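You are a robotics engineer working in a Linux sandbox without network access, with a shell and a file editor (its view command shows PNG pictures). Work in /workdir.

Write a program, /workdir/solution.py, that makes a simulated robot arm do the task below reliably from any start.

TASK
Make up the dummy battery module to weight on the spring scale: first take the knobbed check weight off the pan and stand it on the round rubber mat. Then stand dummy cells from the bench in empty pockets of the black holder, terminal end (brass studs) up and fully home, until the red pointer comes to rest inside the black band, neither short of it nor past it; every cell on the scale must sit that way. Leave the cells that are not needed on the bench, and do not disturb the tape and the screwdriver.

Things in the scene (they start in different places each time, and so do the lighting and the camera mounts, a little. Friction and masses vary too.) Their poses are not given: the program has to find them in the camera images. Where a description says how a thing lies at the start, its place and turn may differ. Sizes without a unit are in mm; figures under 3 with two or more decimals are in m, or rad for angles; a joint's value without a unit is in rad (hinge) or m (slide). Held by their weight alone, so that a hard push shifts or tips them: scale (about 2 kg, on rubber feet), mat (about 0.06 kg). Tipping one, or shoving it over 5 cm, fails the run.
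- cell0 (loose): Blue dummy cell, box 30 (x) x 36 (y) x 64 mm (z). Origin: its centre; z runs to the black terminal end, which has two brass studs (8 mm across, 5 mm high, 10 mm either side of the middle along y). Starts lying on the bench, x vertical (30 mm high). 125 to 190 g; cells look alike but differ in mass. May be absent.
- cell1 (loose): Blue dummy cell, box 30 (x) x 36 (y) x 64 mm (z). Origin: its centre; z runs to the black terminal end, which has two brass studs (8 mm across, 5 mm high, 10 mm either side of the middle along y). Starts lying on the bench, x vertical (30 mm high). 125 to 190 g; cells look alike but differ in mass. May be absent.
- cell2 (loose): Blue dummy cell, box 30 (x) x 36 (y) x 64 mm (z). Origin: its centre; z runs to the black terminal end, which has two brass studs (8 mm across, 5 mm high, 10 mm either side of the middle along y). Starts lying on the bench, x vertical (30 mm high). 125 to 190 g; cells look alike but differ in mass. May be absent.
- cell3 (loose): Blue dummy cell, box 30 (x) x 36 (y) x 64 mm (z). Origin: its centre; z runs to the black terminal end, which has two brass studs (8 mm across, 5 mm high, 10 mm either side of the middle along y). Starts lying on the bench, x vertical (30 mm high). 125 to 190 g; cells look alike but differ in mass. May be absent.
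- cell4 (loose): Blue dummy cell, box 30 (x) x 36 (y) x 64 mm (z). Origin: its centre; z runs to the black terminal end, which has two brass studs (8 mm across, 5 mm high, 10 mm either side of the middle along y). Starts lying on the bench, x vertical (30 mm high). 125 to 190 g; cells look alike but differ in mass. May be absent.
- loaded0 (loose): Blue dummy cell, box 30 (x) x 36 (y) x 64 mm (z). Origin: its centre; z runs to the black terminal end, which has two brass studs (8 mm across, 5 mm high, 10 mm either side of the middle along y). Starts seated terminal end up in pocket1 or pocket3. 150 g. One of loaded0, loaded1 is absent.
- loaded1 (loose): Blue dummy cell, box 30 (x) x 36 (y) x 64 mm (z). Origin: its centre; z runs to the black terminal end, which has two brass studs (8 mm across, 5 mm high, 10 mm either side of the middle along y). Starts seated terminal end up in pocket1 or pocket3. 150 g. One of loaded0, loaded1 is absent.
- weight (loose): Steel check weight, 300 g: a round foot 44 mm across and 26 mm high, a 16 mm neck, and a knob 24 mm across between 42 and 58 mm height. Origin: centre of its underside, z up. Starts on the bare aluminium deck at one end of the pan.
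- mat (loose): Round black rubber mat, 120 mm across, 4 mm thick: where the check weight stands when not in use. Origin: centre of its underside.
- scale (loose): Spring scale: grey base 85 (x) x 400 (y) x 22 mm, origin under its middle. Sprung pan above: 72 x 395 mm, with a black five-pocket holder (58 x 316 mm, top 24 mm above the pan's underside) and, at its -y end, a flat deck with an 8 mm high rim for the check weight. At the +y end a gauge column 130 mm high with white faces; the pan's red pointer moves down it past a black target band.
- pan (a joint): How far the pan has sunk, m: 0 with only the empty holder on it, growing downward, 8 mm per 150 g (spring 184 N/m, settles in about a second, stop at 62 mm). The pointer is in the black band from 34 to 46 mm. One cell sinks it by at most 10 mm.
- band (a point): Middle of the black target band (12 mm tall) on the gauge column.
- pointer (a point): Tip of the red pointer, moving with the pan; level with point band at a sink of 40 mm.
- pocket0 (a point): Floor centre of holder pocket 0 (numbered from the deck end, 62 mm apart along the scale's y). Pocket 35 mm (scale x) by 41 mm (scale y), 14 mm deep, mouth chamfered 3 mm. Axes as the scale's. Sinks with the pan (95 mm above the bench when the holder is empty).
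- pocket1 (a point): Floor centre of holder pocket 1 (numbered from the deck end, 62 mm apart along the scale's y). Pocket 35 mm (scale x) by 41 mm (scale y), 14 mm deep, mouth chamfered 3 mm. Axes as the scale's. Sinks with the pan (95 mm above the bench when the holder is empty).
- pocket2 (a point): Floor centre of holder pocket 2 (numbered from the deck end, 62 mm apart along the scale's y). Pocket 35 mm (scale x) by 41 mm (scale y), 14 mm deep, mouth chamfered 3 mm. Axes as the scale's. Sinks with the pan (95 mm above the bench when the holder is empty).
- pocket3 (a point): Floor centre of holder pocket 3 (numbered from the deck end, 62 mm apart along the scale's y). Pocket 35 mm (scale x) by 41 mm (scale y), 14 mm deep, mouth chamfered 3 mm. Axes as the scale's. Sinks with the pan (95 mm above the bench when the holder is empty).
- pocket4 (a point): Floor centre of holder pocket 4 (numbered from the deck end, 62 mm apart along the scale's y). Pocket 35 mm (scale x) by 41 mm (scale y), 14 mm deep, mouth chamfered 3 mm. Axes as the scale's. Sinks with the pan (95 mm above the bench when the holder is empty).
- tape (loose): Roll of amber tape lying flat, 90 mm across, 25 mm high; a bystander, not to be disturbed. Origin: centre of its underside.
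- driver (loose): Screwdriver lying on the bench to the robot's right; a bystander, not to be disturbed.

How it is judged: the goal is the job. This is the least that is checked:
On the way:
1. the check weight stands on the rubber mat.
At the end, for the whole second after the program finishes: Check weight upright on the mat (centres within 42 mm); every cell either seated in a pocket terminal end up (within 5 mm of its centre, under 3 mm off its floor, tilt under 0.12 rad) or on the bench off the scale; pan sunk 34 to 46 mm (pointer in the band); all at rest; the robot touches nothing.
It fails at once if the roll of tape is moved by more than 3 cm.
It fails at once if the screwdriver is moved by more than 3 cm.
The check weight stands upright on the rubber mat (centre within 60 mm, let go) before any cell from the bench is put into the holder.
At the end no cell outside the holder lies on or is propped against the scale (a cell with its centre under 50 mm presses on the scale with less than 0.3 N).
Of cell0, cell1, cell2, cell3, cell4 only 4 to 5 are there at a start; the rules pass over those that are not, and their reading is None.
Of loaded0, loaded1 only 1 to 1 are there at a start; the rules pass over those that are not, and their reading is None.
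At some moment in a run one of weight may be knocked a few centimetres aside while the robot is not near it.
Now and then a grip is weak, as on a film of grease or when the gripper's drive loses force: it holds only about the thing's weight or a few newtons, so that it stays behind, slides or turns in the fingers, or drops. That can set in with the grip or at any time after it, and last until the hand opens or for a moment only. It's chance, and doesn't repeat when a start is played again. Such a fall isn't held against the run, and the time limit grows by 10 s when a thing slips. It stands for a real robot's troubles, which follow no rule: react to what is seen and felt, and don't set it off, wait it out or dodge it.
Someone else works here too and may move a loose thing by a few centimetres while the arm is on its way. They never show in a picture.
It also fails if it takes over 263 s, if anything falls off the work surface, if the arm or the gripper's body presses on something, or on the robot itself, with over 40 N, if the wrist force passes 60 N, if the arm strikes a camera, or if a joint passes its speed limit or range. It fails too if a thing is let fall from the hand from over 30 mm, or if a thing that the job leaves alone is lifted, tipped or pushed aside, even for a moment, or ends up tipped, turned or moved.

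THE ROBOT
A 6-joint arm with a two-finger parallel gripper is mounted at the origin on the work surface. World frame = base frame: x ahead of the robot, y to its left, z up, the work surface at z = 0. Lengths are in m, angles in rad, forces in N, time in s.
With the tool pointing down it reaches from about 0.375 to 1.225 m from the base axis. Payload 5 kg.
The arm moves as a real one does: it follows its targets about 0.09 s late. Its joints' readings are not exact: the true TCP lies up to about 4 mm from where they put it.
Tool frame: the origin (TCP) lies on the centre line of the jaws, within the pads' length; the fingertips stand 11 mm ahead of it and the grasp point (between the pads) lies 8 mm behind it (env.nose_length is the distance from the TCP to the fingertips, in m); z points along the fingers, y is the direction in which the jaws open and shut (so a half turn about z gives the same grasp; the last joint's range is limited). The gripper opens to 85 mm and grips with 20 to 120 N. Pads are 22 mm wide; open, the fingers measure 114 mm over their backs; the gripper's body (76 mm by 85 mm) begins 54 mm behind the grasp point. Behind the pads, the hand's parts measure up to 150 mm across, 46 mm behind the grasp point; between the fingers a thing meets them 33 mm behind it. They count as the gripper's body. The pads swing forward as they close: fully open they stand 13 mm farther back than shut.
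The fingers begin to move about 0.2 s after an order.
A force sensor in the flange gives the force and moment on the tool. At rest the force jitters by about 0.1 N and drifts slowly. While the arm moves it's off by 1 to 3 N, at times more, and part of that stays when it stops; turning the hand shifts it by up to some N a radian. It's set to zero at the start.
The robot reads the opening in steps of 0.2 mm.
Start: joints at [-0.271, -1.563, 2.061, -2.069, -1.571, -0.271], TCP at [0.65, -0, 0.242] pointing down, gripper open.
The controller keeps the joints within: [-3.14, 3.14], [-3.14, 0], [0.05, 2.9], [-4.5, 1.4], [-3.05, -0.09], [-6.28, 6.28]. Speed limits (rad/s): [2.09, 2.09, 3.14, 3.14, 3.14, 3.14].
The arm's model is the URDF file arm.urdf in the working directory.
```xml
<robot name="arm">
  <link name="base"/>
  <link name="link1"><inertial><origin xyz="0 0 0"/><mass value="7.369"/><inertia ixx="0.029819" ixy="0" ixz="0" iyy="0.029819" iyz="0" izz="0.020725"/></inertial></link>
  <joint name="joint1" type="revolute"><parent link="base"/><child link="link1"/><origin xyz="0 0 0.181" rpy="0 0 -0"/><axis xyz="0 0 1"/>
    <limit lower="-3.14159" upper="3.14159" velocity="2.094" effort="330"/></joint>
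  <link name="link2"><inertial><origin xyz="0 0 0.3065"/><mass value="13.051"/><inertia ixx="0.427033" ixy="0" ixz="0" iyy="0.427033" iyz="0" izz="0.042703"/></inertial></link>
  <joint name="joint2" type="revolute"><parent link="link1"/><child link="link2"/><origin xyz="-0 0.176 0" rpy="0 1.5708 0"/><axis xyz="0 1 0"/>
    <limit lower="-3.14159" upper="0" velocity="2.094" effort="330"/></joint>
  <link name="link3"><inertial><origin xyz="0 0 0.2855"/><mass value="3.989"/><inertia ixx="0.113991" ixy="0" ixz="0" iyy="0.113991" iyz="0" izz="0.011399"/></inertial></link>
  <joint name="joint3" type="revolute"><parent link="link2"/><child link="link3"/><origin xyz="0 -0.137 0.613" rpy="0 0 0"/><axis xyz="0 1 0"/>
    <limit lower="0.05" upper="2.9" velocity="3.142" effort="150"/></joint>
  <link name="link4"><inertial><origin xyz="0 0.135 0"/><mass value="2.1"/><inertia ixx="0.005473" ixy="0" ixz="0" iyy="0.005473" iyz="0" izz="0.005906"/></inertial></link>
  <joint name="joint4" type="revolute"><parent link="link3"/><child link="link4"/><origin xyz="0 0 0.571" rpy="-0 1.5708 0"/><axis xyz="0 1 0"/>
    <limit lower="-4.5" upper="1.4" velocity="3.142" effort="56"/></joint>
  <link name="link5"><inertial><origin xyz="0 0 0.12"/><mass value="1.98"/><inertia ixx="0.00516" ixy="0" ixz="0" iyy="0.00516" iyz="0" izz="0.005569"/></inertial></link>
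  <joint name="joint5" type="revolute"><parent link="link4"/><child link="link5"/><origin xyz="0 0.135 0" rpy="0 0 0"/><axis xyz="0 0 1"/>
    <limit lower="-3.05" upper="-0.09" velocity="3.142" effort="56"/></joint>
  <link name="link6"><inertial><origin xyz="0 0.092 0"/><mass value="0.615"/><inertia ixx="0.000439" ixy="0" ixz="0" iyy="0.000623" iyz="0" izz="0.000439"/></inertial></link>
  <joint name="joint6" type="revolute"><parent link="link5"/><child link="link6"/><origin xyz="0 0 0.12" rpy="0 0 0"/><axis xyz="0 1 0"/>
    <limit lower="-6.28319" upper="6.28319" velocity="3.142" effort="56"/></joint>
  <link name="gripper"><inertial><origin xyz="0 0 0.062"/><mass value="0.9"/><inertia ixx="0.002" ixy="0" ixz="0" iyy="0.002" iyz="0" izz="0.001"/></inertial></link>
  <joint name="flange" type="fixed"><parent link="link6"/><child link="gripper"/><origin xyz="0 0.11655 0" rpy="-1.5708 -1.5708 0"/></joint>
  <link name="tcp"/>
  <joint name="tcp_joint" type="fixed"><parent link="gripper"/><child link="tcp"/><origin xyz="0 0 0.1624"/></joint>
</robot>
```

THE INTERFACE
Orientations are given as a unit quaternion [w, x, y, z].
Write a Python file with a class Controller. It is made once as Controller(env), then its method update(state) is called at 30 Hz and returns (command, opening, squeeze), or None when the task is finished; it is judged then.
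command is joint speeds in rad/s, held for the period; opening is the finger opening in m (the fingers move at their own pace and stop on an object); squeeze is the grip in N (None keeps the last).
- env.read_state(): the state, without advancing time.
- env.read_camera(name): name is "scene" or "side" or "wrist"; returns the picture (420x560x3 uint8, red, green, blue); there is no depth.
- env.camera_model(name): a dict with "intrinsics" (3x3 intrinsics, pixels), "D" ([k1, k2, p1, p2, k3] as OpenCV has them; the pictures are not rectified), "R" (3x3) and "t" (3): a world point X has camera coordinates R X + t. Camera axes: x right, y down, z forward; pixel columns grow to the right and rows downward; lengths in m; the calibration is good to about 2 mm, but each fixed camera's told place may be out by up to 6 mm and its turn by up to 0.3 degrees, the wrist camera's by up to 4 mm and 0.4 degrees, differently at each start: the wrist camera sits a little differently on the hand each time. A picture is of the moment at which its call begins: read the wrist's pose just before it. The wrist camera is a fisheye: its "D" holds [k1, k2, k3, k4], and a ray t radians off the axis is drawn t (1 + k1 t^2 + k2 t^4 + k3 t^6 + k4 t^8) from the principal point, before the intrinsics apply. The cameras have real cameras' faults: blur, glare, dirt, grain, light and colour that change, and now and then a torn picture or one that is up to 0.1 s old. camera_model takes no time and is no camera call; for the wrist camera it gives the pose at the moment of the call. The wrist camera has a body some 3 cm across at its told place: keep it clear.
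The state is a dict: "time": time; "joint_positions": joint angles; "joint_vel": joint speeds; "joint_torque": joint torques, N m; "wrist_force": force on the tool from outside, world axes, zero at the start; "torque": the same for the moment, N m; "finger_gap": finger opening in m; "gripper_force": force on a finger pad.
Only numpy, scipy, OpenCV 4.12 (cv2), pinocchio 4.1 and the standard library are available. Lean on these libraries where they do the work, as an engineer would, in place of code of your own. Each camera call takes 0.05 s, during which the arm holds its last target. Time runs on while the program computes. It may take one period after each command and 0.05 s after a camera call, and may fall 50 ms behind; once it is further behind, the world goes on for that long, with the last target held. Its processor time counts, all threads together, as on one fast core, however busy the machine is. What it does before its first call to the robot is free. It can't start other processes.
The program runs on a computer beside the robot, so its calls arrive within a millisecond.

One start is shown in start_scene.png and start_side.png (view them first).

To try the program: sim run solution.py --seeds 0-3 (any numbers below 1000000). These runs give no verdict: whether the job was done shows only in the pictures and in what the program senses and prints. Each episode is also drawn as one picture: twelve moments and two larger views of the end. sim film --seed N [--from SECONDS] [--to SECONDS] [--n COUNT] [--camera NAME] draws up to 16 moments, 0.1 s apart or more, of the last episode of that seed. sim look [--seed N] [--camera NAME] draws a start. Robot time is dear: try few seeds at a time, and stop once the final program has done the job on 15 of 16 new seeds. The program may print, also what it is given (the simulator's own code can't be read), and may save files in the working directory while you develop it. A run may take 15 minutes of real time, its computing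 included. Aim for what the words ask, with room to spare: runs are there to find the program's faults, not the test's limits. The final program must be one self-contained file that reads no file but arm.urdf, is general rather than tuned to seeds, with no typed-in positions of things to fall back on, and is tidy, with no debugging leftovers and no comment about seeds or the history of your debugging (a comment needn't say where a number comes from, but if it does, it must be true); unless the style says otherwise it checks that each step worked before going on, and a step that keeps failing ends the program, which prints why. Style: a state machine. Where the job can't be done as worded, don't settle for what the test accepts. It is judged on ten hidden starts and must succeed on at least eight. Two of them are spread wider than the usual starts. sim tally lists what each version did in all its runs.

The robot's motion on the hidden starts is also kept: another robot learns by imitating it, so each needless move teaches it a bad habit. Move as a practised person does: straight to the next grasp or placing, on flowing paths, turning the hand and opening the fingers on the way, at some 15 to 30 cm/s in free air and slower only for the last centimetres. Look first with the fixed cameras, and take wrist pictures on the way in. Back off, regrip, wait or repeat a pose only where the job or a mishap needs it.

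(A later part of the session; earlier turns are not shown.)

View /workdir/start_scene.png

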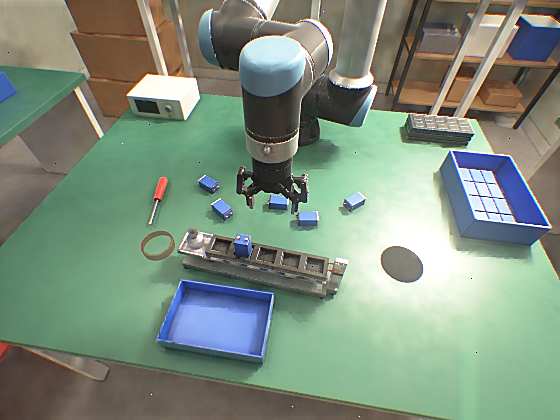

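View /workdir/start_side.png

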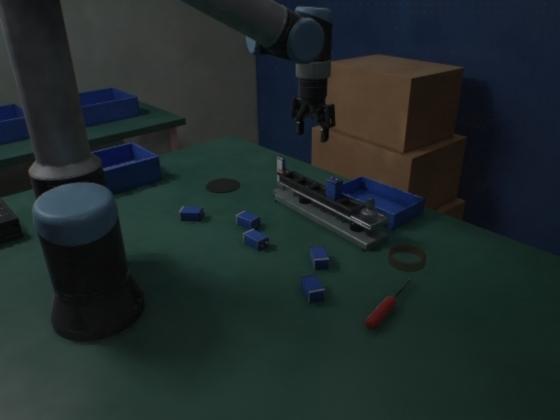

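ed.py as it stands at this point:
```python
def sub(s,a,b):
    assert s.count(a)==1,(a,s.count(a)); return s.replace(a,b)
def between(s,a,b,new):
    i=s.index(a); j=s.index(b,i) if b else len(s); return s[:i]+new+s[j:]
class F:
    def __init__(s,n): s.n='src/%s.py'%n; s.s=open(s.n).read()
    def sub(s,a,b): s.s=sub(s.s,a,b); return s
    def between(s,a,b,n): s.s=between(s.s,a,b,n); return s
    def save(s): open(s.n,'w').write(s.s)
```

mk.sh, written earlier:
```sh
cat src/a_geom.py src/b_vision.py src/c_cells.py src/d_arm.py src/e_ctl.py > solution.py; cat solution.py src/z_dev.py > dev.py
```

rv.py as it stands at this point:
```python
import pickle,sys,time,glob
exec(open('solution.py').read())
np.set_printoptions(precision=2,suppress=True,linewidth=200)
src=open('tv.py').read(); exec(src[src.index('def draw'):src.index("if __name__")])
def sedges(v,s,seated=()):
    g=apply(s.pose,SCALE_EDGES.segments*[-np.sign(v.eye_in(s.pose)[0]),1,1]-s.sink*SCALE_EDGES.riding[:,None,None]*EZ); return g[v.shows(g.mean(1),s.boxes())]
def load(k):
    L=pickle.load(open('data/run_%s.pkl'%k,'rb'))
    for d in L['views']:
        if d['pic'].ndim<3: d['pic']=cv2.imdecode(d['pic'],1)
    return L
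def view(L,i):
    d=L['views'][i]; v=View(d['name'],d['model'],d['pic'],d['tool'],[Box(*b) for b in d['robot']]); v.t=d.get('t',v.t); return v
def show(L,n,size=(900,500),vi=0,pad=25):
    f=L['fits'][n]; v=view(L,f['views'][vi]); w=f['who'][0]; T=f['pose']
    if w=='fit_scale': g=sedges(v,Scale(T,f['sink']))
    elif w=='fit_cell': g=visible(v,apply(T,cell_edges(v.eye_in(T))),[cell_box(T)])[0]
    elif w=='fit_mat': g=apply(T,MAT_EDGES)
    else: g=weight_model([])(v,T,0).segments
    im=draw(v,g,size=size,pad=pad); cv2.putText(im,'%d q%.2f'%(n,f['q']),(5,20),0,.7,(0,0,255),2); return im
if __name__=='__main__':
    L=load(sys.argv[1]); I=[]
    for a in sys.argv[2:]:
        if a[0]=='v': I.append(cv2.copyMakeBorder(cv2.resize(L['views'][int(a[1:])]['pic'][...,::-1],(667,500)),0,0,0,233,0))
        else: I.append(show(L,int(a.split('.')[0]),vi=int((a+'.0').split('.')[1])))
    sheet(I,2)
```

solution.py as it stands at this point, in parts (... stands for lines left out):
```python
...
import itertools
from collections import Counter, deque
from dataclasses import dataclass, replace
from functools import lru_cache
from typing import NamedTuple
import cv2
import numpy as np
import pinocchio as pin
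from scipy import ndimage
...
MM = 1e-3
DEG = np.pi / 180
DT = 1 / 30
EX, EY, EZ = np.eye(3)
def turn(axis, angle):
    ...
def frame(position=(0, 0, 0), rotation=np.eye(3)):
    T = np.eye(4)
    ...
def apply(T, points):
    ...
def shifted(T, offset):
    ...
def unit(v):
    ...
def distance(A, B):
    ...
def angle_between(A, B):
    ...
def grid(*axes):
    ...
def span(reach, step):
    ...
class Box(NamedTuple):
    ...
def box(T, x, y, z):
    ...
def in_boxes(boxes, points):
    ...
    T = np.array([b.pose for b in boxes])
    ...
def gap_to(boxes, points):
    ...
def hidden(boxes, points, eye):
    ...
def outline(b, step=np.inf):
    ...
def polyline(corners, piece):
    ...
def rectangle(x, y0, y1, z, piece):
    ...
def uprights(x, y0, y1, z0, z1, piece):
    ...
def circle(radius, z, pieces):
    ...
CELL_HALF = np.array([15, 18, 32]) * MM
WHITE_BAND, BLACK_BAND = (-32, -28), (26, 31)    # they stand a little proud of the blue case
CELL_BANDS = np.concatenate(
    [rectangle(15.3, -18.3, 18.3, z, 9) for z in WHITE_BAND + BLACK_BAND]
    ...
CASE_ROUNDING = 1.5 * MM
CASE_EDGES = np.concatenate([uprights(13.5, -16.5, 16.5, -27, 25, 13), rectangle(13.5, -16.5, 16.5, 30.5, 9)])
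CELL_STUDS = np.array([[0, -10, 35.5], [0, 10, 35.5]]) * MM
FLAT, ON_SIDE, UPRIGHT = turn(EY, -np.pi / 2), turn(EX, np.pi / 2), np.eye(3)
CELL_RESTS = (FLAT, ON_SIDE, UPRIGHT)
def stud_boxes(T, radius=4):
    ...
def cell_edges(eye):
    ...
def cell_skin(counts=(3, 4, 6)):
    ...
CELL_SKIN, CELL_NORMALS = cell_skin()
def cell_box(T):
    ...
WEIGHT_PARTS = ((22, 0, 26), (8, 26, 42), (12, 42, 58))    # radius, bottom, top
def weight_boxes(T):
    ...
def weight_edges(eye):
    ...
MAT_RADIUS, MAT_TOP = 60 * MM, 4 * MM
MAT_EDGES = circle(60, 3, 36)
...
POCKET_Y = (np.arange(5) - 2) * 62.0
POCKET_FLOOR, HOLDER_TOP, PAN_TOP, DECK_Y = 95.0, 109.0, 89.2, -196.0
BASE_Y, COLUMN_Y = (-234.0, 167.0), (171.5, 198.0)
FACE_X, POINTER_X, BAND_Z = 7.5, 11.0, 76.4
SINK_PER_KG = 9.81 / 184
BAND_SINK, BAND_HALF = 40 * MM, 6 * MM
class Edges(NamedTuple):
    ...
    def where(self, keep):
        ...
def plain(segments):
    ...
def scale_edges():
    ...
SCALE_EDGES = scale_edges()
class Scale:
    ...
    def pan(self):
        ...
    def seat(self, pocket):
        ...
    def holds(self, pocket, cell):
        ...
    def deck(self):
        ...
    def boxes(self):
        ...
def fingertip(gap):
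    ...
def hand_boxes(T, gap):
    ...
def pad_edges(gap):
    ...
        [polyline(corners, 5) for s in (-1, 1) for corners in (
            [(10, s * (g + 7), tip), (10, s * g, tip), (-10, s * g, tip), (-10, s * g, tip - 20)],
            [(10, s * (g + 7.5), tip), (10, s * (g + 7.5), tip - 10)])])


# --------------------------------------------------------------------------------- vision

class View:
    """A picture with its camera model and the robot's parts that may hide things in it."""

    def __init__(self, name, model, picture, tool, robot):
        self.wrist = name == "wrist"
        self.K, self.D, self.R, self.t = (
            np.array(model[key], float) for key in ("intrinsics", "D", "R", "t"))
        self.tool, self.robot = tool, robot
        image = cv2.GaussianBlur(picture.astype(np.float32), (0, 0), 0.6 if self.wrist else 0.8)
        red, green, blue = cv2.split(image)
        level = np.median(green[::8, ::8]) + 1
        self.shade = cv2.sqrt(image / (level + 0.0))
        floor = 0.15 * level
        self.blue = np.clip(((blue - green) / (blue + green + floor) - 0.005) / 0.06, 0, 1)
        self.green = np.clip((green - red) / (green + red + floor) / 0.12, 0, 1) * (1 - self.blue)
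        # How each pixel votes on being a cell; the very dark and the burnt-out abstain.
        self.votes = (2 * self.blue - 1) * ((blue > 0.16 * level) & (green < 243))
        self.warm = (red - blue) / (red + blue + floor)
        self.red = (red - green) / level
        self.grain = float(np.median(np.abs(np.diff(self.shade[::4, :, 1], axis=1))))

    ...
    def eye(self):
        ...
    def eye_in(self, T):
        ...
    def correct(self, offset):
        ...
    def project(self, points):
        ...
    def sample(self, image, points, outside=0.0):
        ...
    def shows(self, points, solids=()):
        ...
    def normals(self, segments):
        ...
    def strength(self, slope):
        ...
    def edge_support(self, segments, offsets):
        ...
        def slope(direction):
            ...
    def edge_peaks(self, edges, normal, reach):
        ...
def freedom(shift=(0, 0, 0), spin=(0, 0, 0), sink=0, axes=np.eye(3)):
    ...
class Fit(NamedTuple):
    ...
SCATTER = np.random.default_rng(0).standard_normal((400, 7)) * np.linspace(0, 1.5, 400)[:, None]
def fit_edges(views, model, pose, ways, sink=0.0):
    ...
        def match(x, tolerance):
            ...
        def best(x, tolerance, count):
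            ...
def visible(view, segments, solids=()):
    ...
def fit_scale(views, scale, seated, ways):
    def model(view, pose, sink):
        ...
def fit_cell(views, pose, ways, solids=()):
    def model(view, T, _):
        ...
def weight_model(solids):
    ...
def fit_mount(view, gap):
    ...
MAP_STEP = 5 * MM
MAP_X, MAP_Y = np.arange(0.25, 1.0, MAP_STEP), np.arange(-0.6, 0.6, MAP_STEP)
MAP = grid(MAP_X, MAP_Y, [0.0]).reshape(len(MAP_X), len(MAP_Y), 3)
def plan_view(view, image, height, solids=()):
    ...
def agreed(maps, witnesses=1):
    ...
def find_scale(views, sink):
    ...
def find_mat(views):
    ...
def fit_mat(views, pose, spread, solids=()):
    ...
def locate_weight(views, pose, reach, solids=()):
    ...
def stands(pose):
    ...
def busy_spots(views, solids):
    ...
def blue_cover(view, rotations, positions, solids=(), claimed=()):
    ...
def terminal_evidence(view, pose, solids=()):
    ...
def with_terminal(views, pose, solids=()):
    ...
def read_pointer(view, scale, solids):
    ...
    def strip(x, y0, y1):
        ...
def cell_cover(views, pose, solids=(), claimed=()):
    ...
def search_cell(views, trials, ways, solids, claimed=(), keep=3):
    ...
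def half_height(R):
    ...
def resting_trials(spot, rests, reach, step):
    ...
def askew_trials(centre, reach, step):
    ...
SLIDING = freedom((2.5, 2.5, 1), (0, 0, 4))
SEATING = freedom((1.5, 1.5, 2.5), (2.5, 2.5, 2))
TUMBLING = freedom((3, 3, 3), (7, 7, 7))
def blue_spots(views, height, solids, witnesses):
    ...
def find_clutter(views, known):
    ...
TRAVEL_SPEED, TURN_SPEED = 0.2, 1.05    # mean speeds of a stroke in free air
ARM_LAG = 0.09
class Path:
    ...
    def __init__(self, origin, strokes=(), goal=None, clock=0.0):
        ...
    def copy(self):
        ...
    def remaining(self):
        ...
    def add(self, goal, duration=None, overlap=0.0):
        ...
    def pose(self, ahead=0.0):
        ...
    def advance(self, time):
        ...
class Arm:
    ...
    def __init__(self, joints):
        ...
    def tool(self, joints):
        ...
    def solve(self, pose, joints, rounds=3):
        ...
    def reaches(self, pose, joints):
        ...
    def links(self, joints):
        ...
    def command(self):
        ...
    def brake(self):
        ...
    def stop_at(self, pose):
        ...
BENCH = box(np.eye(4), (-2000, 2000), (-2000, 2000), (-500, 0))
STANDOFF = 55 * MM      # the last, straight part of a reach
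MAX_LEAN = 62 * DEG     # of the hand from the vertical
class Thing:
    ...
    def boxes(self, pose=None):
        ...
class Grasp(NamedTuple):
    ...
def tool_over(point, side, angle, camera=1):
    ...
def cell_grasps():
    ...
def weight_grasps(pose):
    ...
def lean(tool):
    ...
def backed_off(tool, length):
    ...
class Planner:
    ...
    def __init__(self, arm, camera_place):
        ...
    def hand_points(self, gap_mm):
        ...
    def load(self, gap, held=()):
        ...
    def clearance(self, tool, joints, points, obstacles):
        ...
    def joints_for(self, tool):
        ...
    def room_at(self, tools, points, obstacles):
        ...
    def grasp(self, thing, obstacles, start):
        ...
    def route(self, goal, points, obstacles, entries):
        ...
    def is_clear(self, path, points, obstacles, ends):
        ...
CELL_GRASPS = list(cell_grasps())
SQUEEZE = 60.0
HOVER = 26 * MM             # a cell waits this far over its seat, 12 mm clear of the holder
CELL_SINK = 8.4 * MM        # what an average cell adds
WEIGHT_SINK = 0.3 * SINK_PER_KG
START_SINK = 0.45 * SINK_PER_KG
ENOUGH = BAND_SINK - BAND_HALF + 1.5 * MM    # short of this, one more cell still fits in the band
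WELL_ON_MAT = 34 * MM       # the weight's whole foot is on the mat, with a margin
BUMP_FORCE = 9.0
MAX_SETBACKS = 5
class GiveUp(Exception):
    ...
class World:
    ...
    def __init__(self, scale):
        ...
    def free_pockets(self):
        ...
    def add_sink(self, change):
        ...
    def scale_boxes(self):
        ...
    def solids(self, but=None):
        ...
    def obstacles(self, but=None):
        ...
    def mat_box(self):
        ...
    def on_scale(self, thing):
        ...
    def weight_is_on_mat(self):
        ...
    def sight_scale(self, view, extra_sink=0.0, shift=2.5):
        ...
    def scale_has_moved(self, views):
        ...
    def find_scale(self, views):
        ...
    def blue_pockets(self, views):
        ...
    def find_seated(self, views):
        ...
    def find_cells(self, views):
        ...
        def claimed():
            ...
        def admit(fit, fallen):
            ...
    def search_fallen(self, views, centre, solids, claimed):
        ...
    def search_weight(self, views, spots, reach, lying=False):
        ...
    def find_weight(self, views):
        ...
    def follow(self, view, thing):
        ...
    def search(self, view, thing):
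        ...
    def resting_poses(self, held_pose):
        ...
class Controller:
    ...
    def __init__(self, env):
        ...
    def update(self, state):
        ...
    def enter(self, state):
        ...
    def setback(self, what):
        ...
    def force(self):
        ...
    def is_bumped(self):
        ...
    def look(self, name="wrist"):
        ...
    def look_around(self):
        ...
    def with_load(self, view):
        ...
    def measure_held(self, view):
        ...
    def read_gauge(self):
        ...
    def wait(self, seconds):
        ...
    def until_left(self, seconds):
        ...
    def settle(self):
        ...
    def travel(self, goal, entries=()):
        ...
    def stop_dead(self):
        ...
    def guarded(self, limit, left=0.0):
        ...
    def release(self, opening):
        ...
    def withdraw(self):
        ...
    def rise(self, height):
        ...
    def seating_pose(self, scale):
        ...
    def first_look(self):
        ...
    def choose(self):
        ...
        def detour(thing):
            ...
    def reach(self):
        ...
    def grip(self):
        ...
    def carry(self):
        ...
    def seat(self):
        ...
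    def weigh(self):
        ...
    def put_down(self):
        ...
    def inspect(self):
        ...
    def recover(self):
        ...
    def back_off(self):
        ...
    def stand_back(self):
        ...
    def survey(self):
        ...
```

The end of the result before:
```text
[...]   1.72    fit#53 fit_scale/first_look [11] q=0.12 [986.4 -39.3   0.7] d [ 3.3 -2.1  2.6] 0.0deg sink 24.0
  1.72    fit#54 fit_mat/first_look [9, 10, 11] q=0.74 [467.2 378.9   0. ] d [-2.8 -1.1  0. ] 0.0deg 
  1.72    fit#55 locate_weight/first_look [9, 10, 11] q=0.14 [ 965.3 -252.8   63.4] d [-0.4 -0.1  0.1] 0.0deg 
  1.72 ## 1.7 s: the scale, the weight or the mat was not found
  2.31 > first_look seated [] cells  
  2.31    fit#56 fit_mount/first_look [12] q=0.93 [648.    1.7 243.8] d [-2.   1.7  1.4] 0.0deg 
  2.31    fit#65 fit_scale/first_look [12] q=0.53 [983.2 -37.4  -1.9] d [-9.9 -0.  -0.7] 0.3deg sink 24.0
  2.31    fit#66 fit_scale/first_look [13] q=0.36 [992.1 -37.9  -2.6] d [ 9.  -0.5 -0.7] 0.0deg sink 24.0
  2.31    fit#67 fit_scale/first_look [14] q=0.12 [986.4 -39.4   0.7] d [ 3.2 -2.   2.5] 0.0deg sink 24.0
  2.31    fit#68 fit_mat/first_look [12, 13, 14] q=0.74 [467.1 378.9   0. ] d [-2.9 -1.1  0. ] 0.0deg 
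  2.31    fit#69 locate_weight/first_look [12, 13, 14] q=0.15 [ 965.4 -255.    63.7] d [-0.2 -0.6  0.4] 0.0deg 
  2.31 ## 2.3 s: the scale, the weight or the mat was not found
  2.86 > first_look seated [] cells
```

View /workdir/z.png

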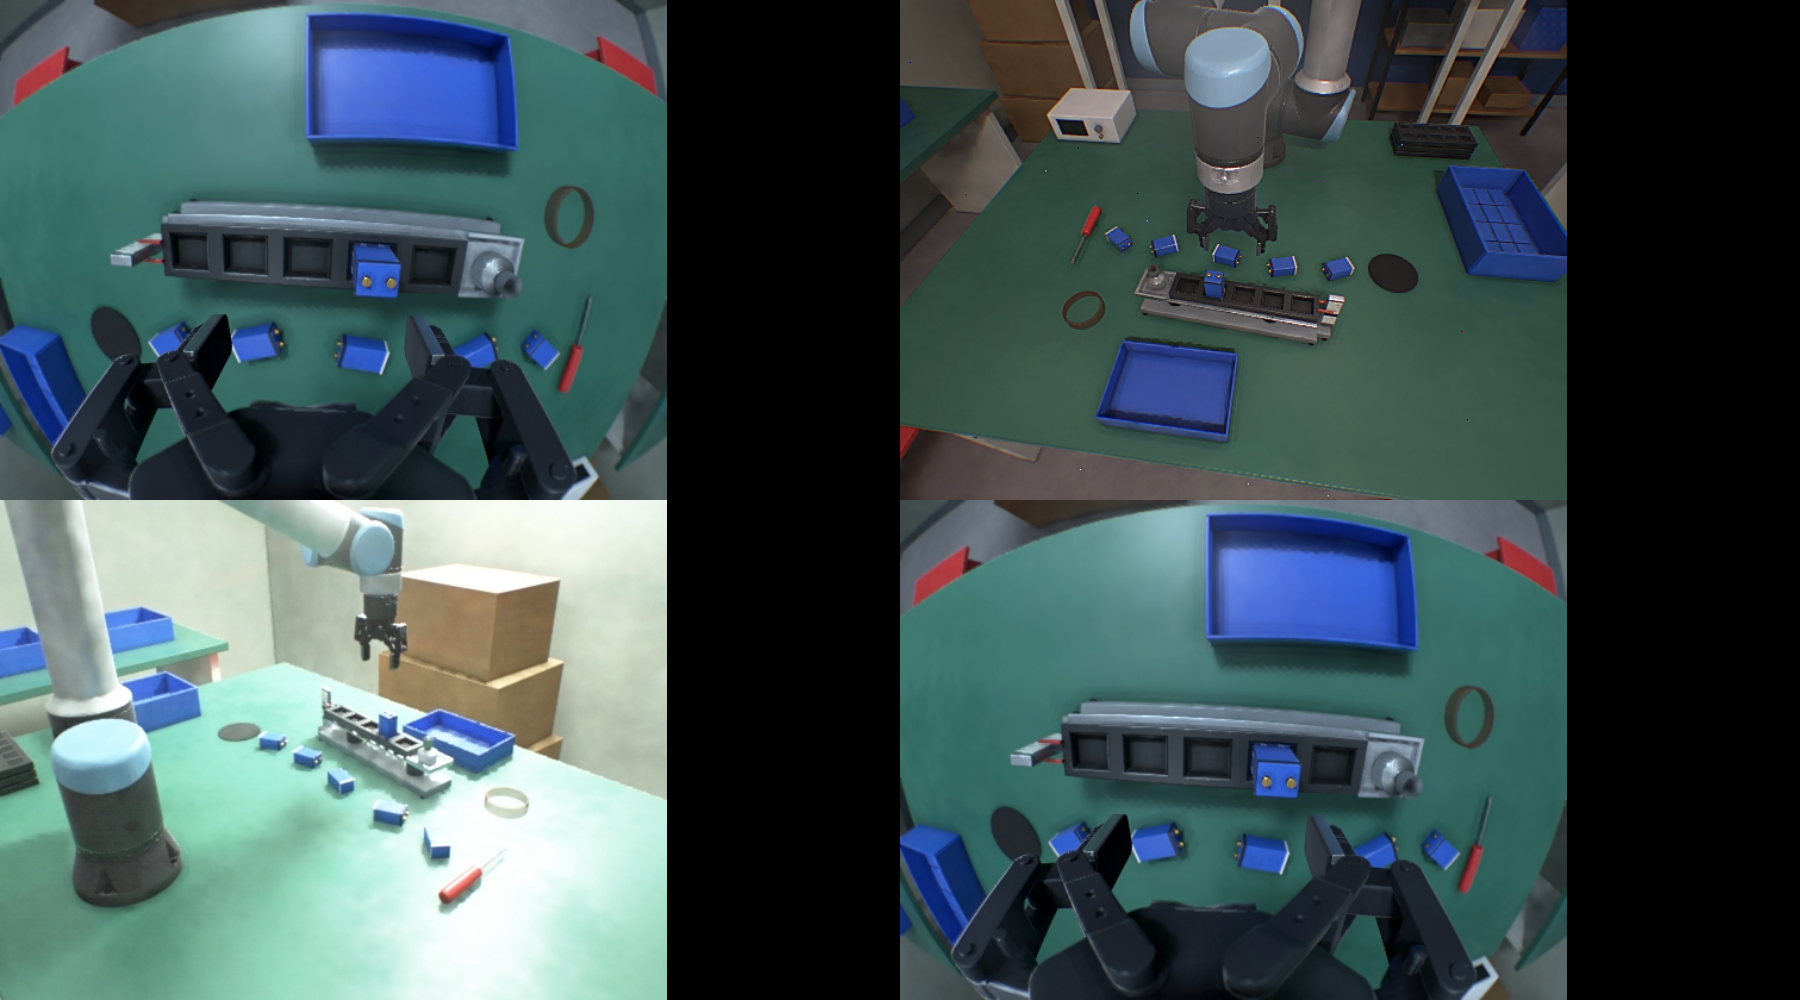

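```bash
cd /workdir && cat > tc.py <<'E'
exec(open('rv.py').read().split("if __name__=='__main__':\n    L=")[0])
keys=['97168','19730','23083','01527','26462','25262','48104','24339','17278']
def L_(k):
    L=pickle.load(open('data/old/run_%s.pkl'%k,'rb'))
    for d in L['views']:
        if d['pic'].ndim<3: d['pic']=cv2.imdecode(d['pic'],1)
    return L
if __name__=='__main__':
  I=[]
  for k in keys:
    L=L_(k); row=[]
    for i in range(3):
        v=view(L,i); p=L['views'][i]['pic']
        m=np.dstack([v.blue,v.green,0*v.blue])*255
        row+= [cv2.resize(p[...,::-1],(300,225),interpolation=3),cv2.resize(m.astype(np.uint8),(300,225),interpolation=3)]
    I.append(np.hstack(row))
  cv2.imwrite('z.png',np.vstack(I))
E
python3 tc.py
```

View /workdir/z.png

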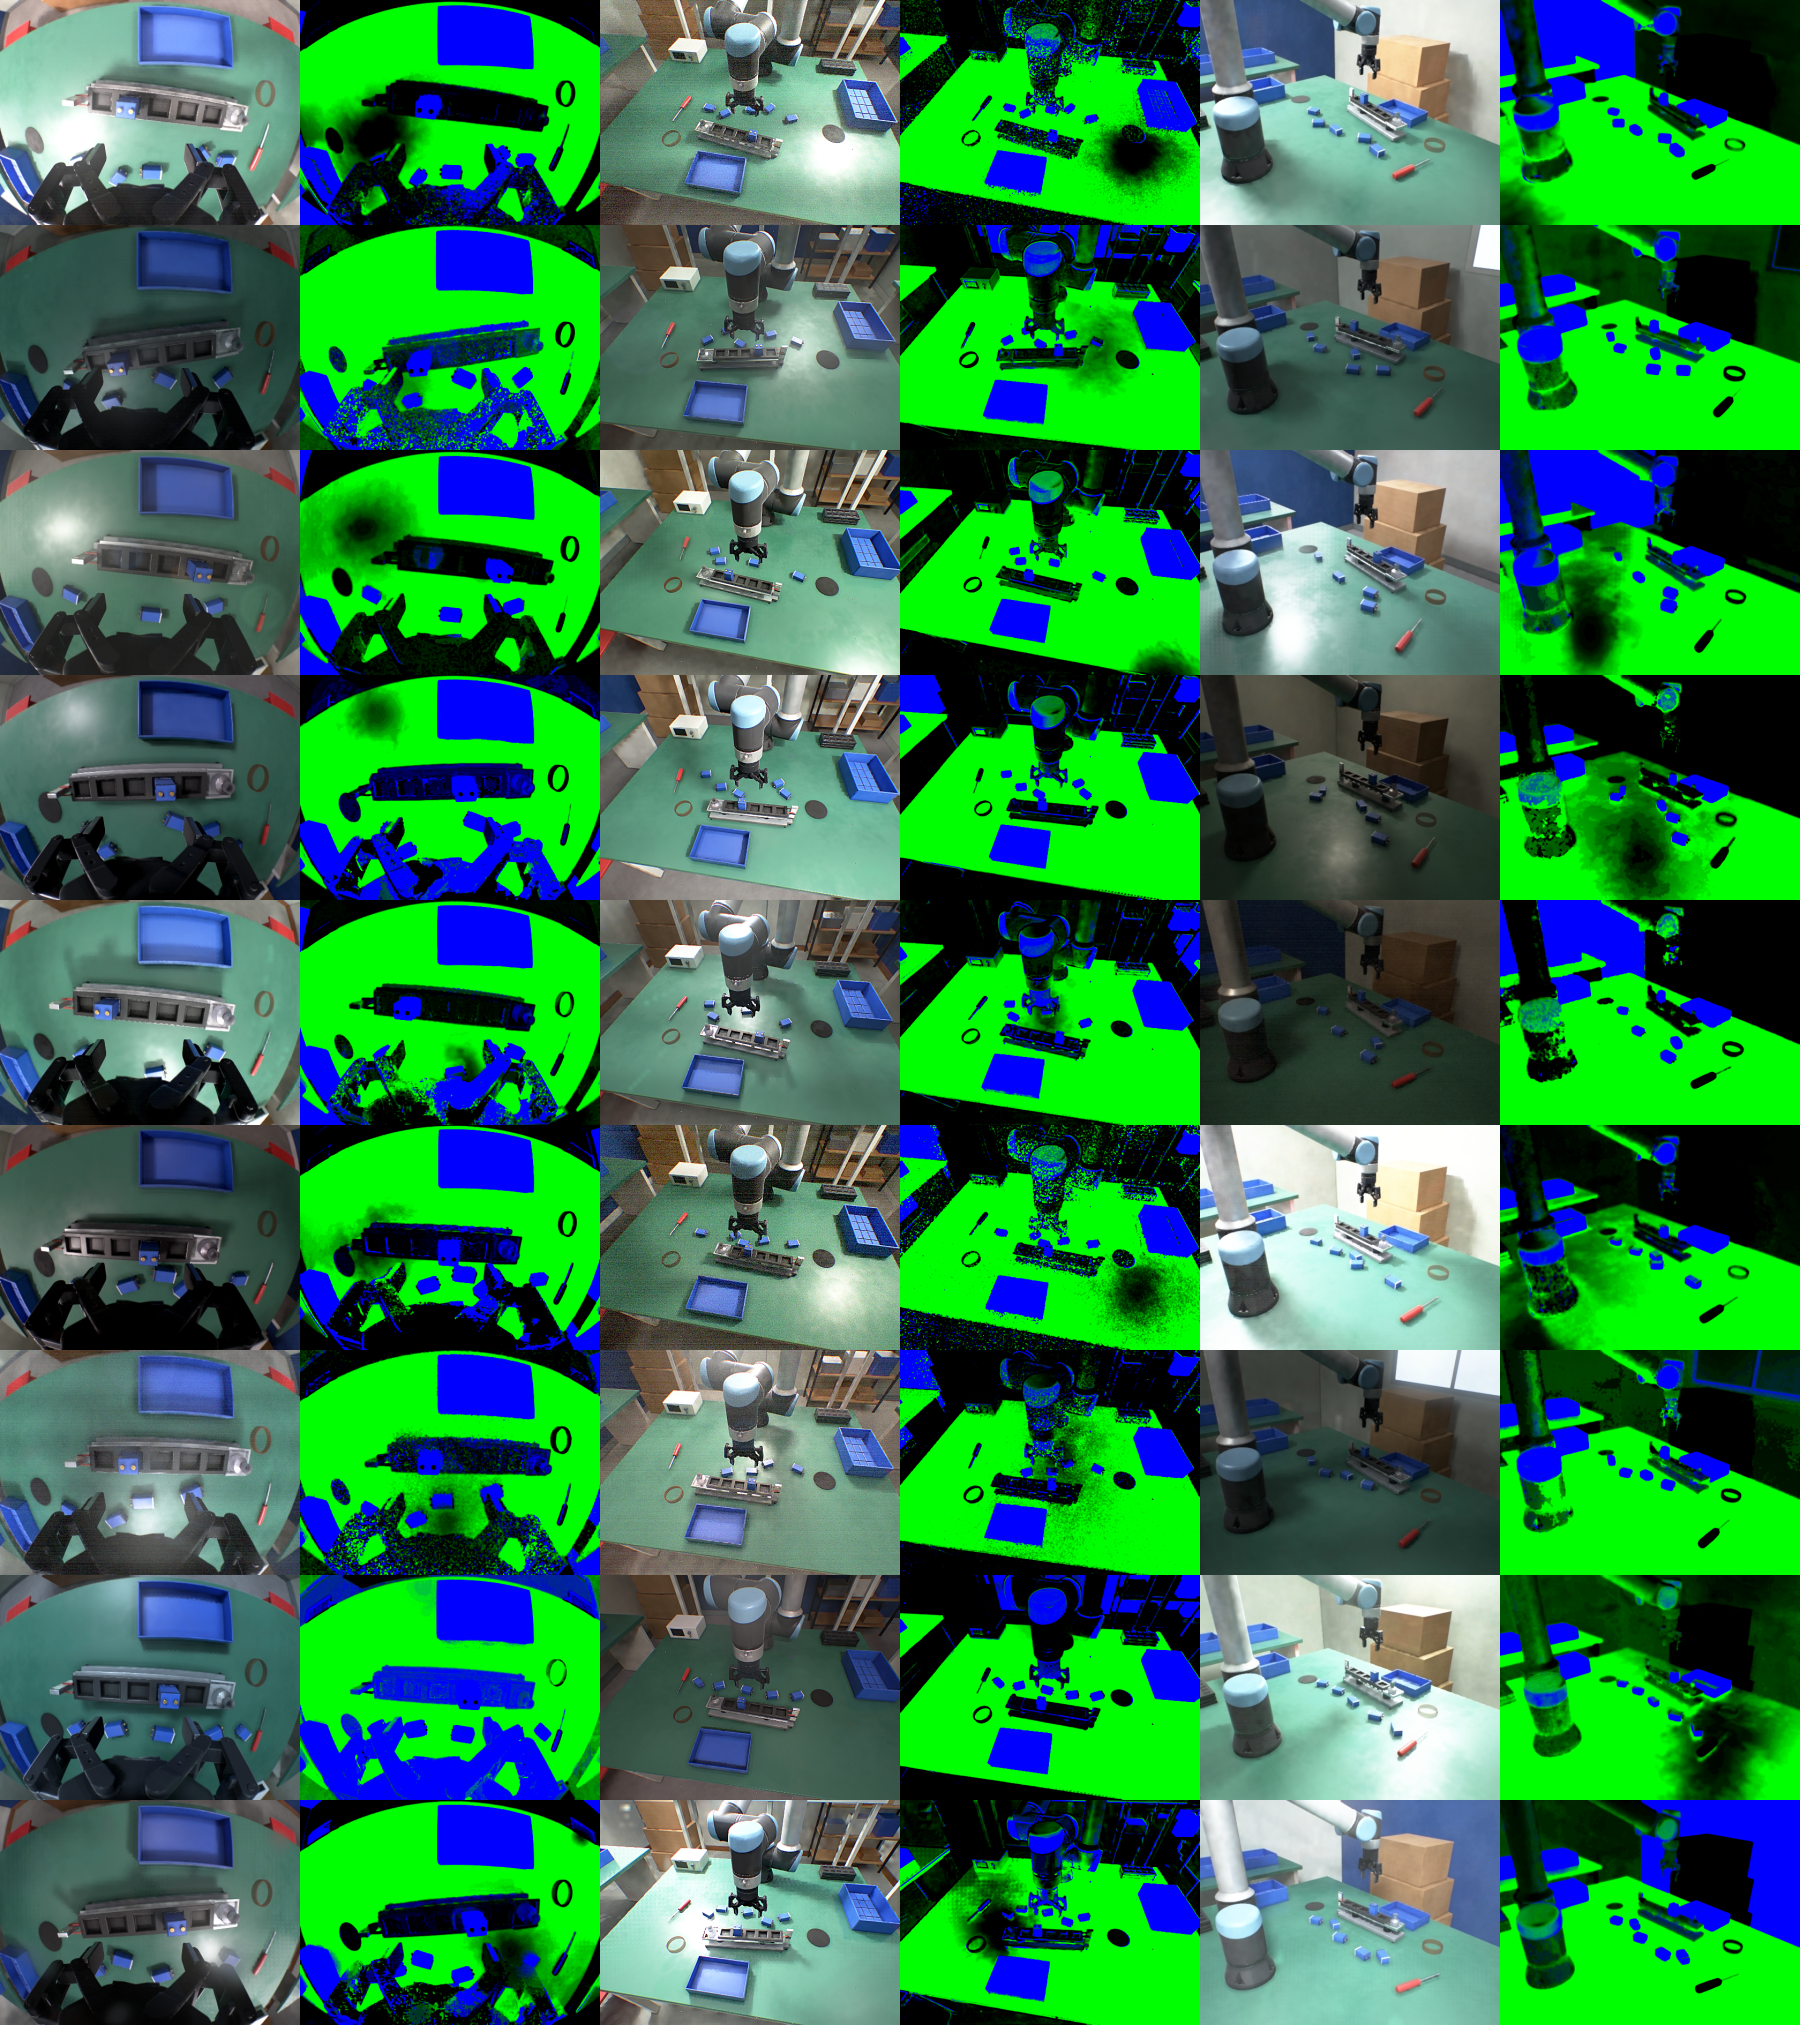

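```bash
cd /workdir && cat > p1.py <<'E'
from ed import *
F('b_vision').between("        red, green, blue = cv2.split(image)","        # How each pixel","""        level = np.median(image[::8, ::8, 1]) + 1
        self.shade = cv2.sqrt(image / level)
        red, green, blue = cv2.split(image)
        cast = colour_cast(image) * (1 - (green / 255) ** 4)
        red, blue = red * (1 + cast), blue * (1 - 0.8 * cast)
        floor = 0.15 * level
        self.blue = np.clip((blue - green - 0.04 * level) / (blue + green + floor) / 0.06, 0, 1)
        self.green = np.clip((green - red) / (green + red + floor) / 0.12, 0, 1) * (1 - self.blue)
""").sub("class View:\n","""def colour_cast(image):
    \"\"\"How much bluer than white the light is, judged by the green bench.\"\"\"
    red, green, blue = np.log(image[::6, ::6].reshape(-1, 3) + 1).T
    bench = (green > red + 0.12) & (green > blue - 0.03) & (green < np.log(235))
    if bench.sum() < 200:
        return 0.0
    return float(np.median((0.5 * (green - red) - (green - blue))[bench]) / 1.5 - 0.03)


class View:
""").save()
E
python3 p1.py; sh mk.sh; python3 tc.py
```

View /workdir/z.png

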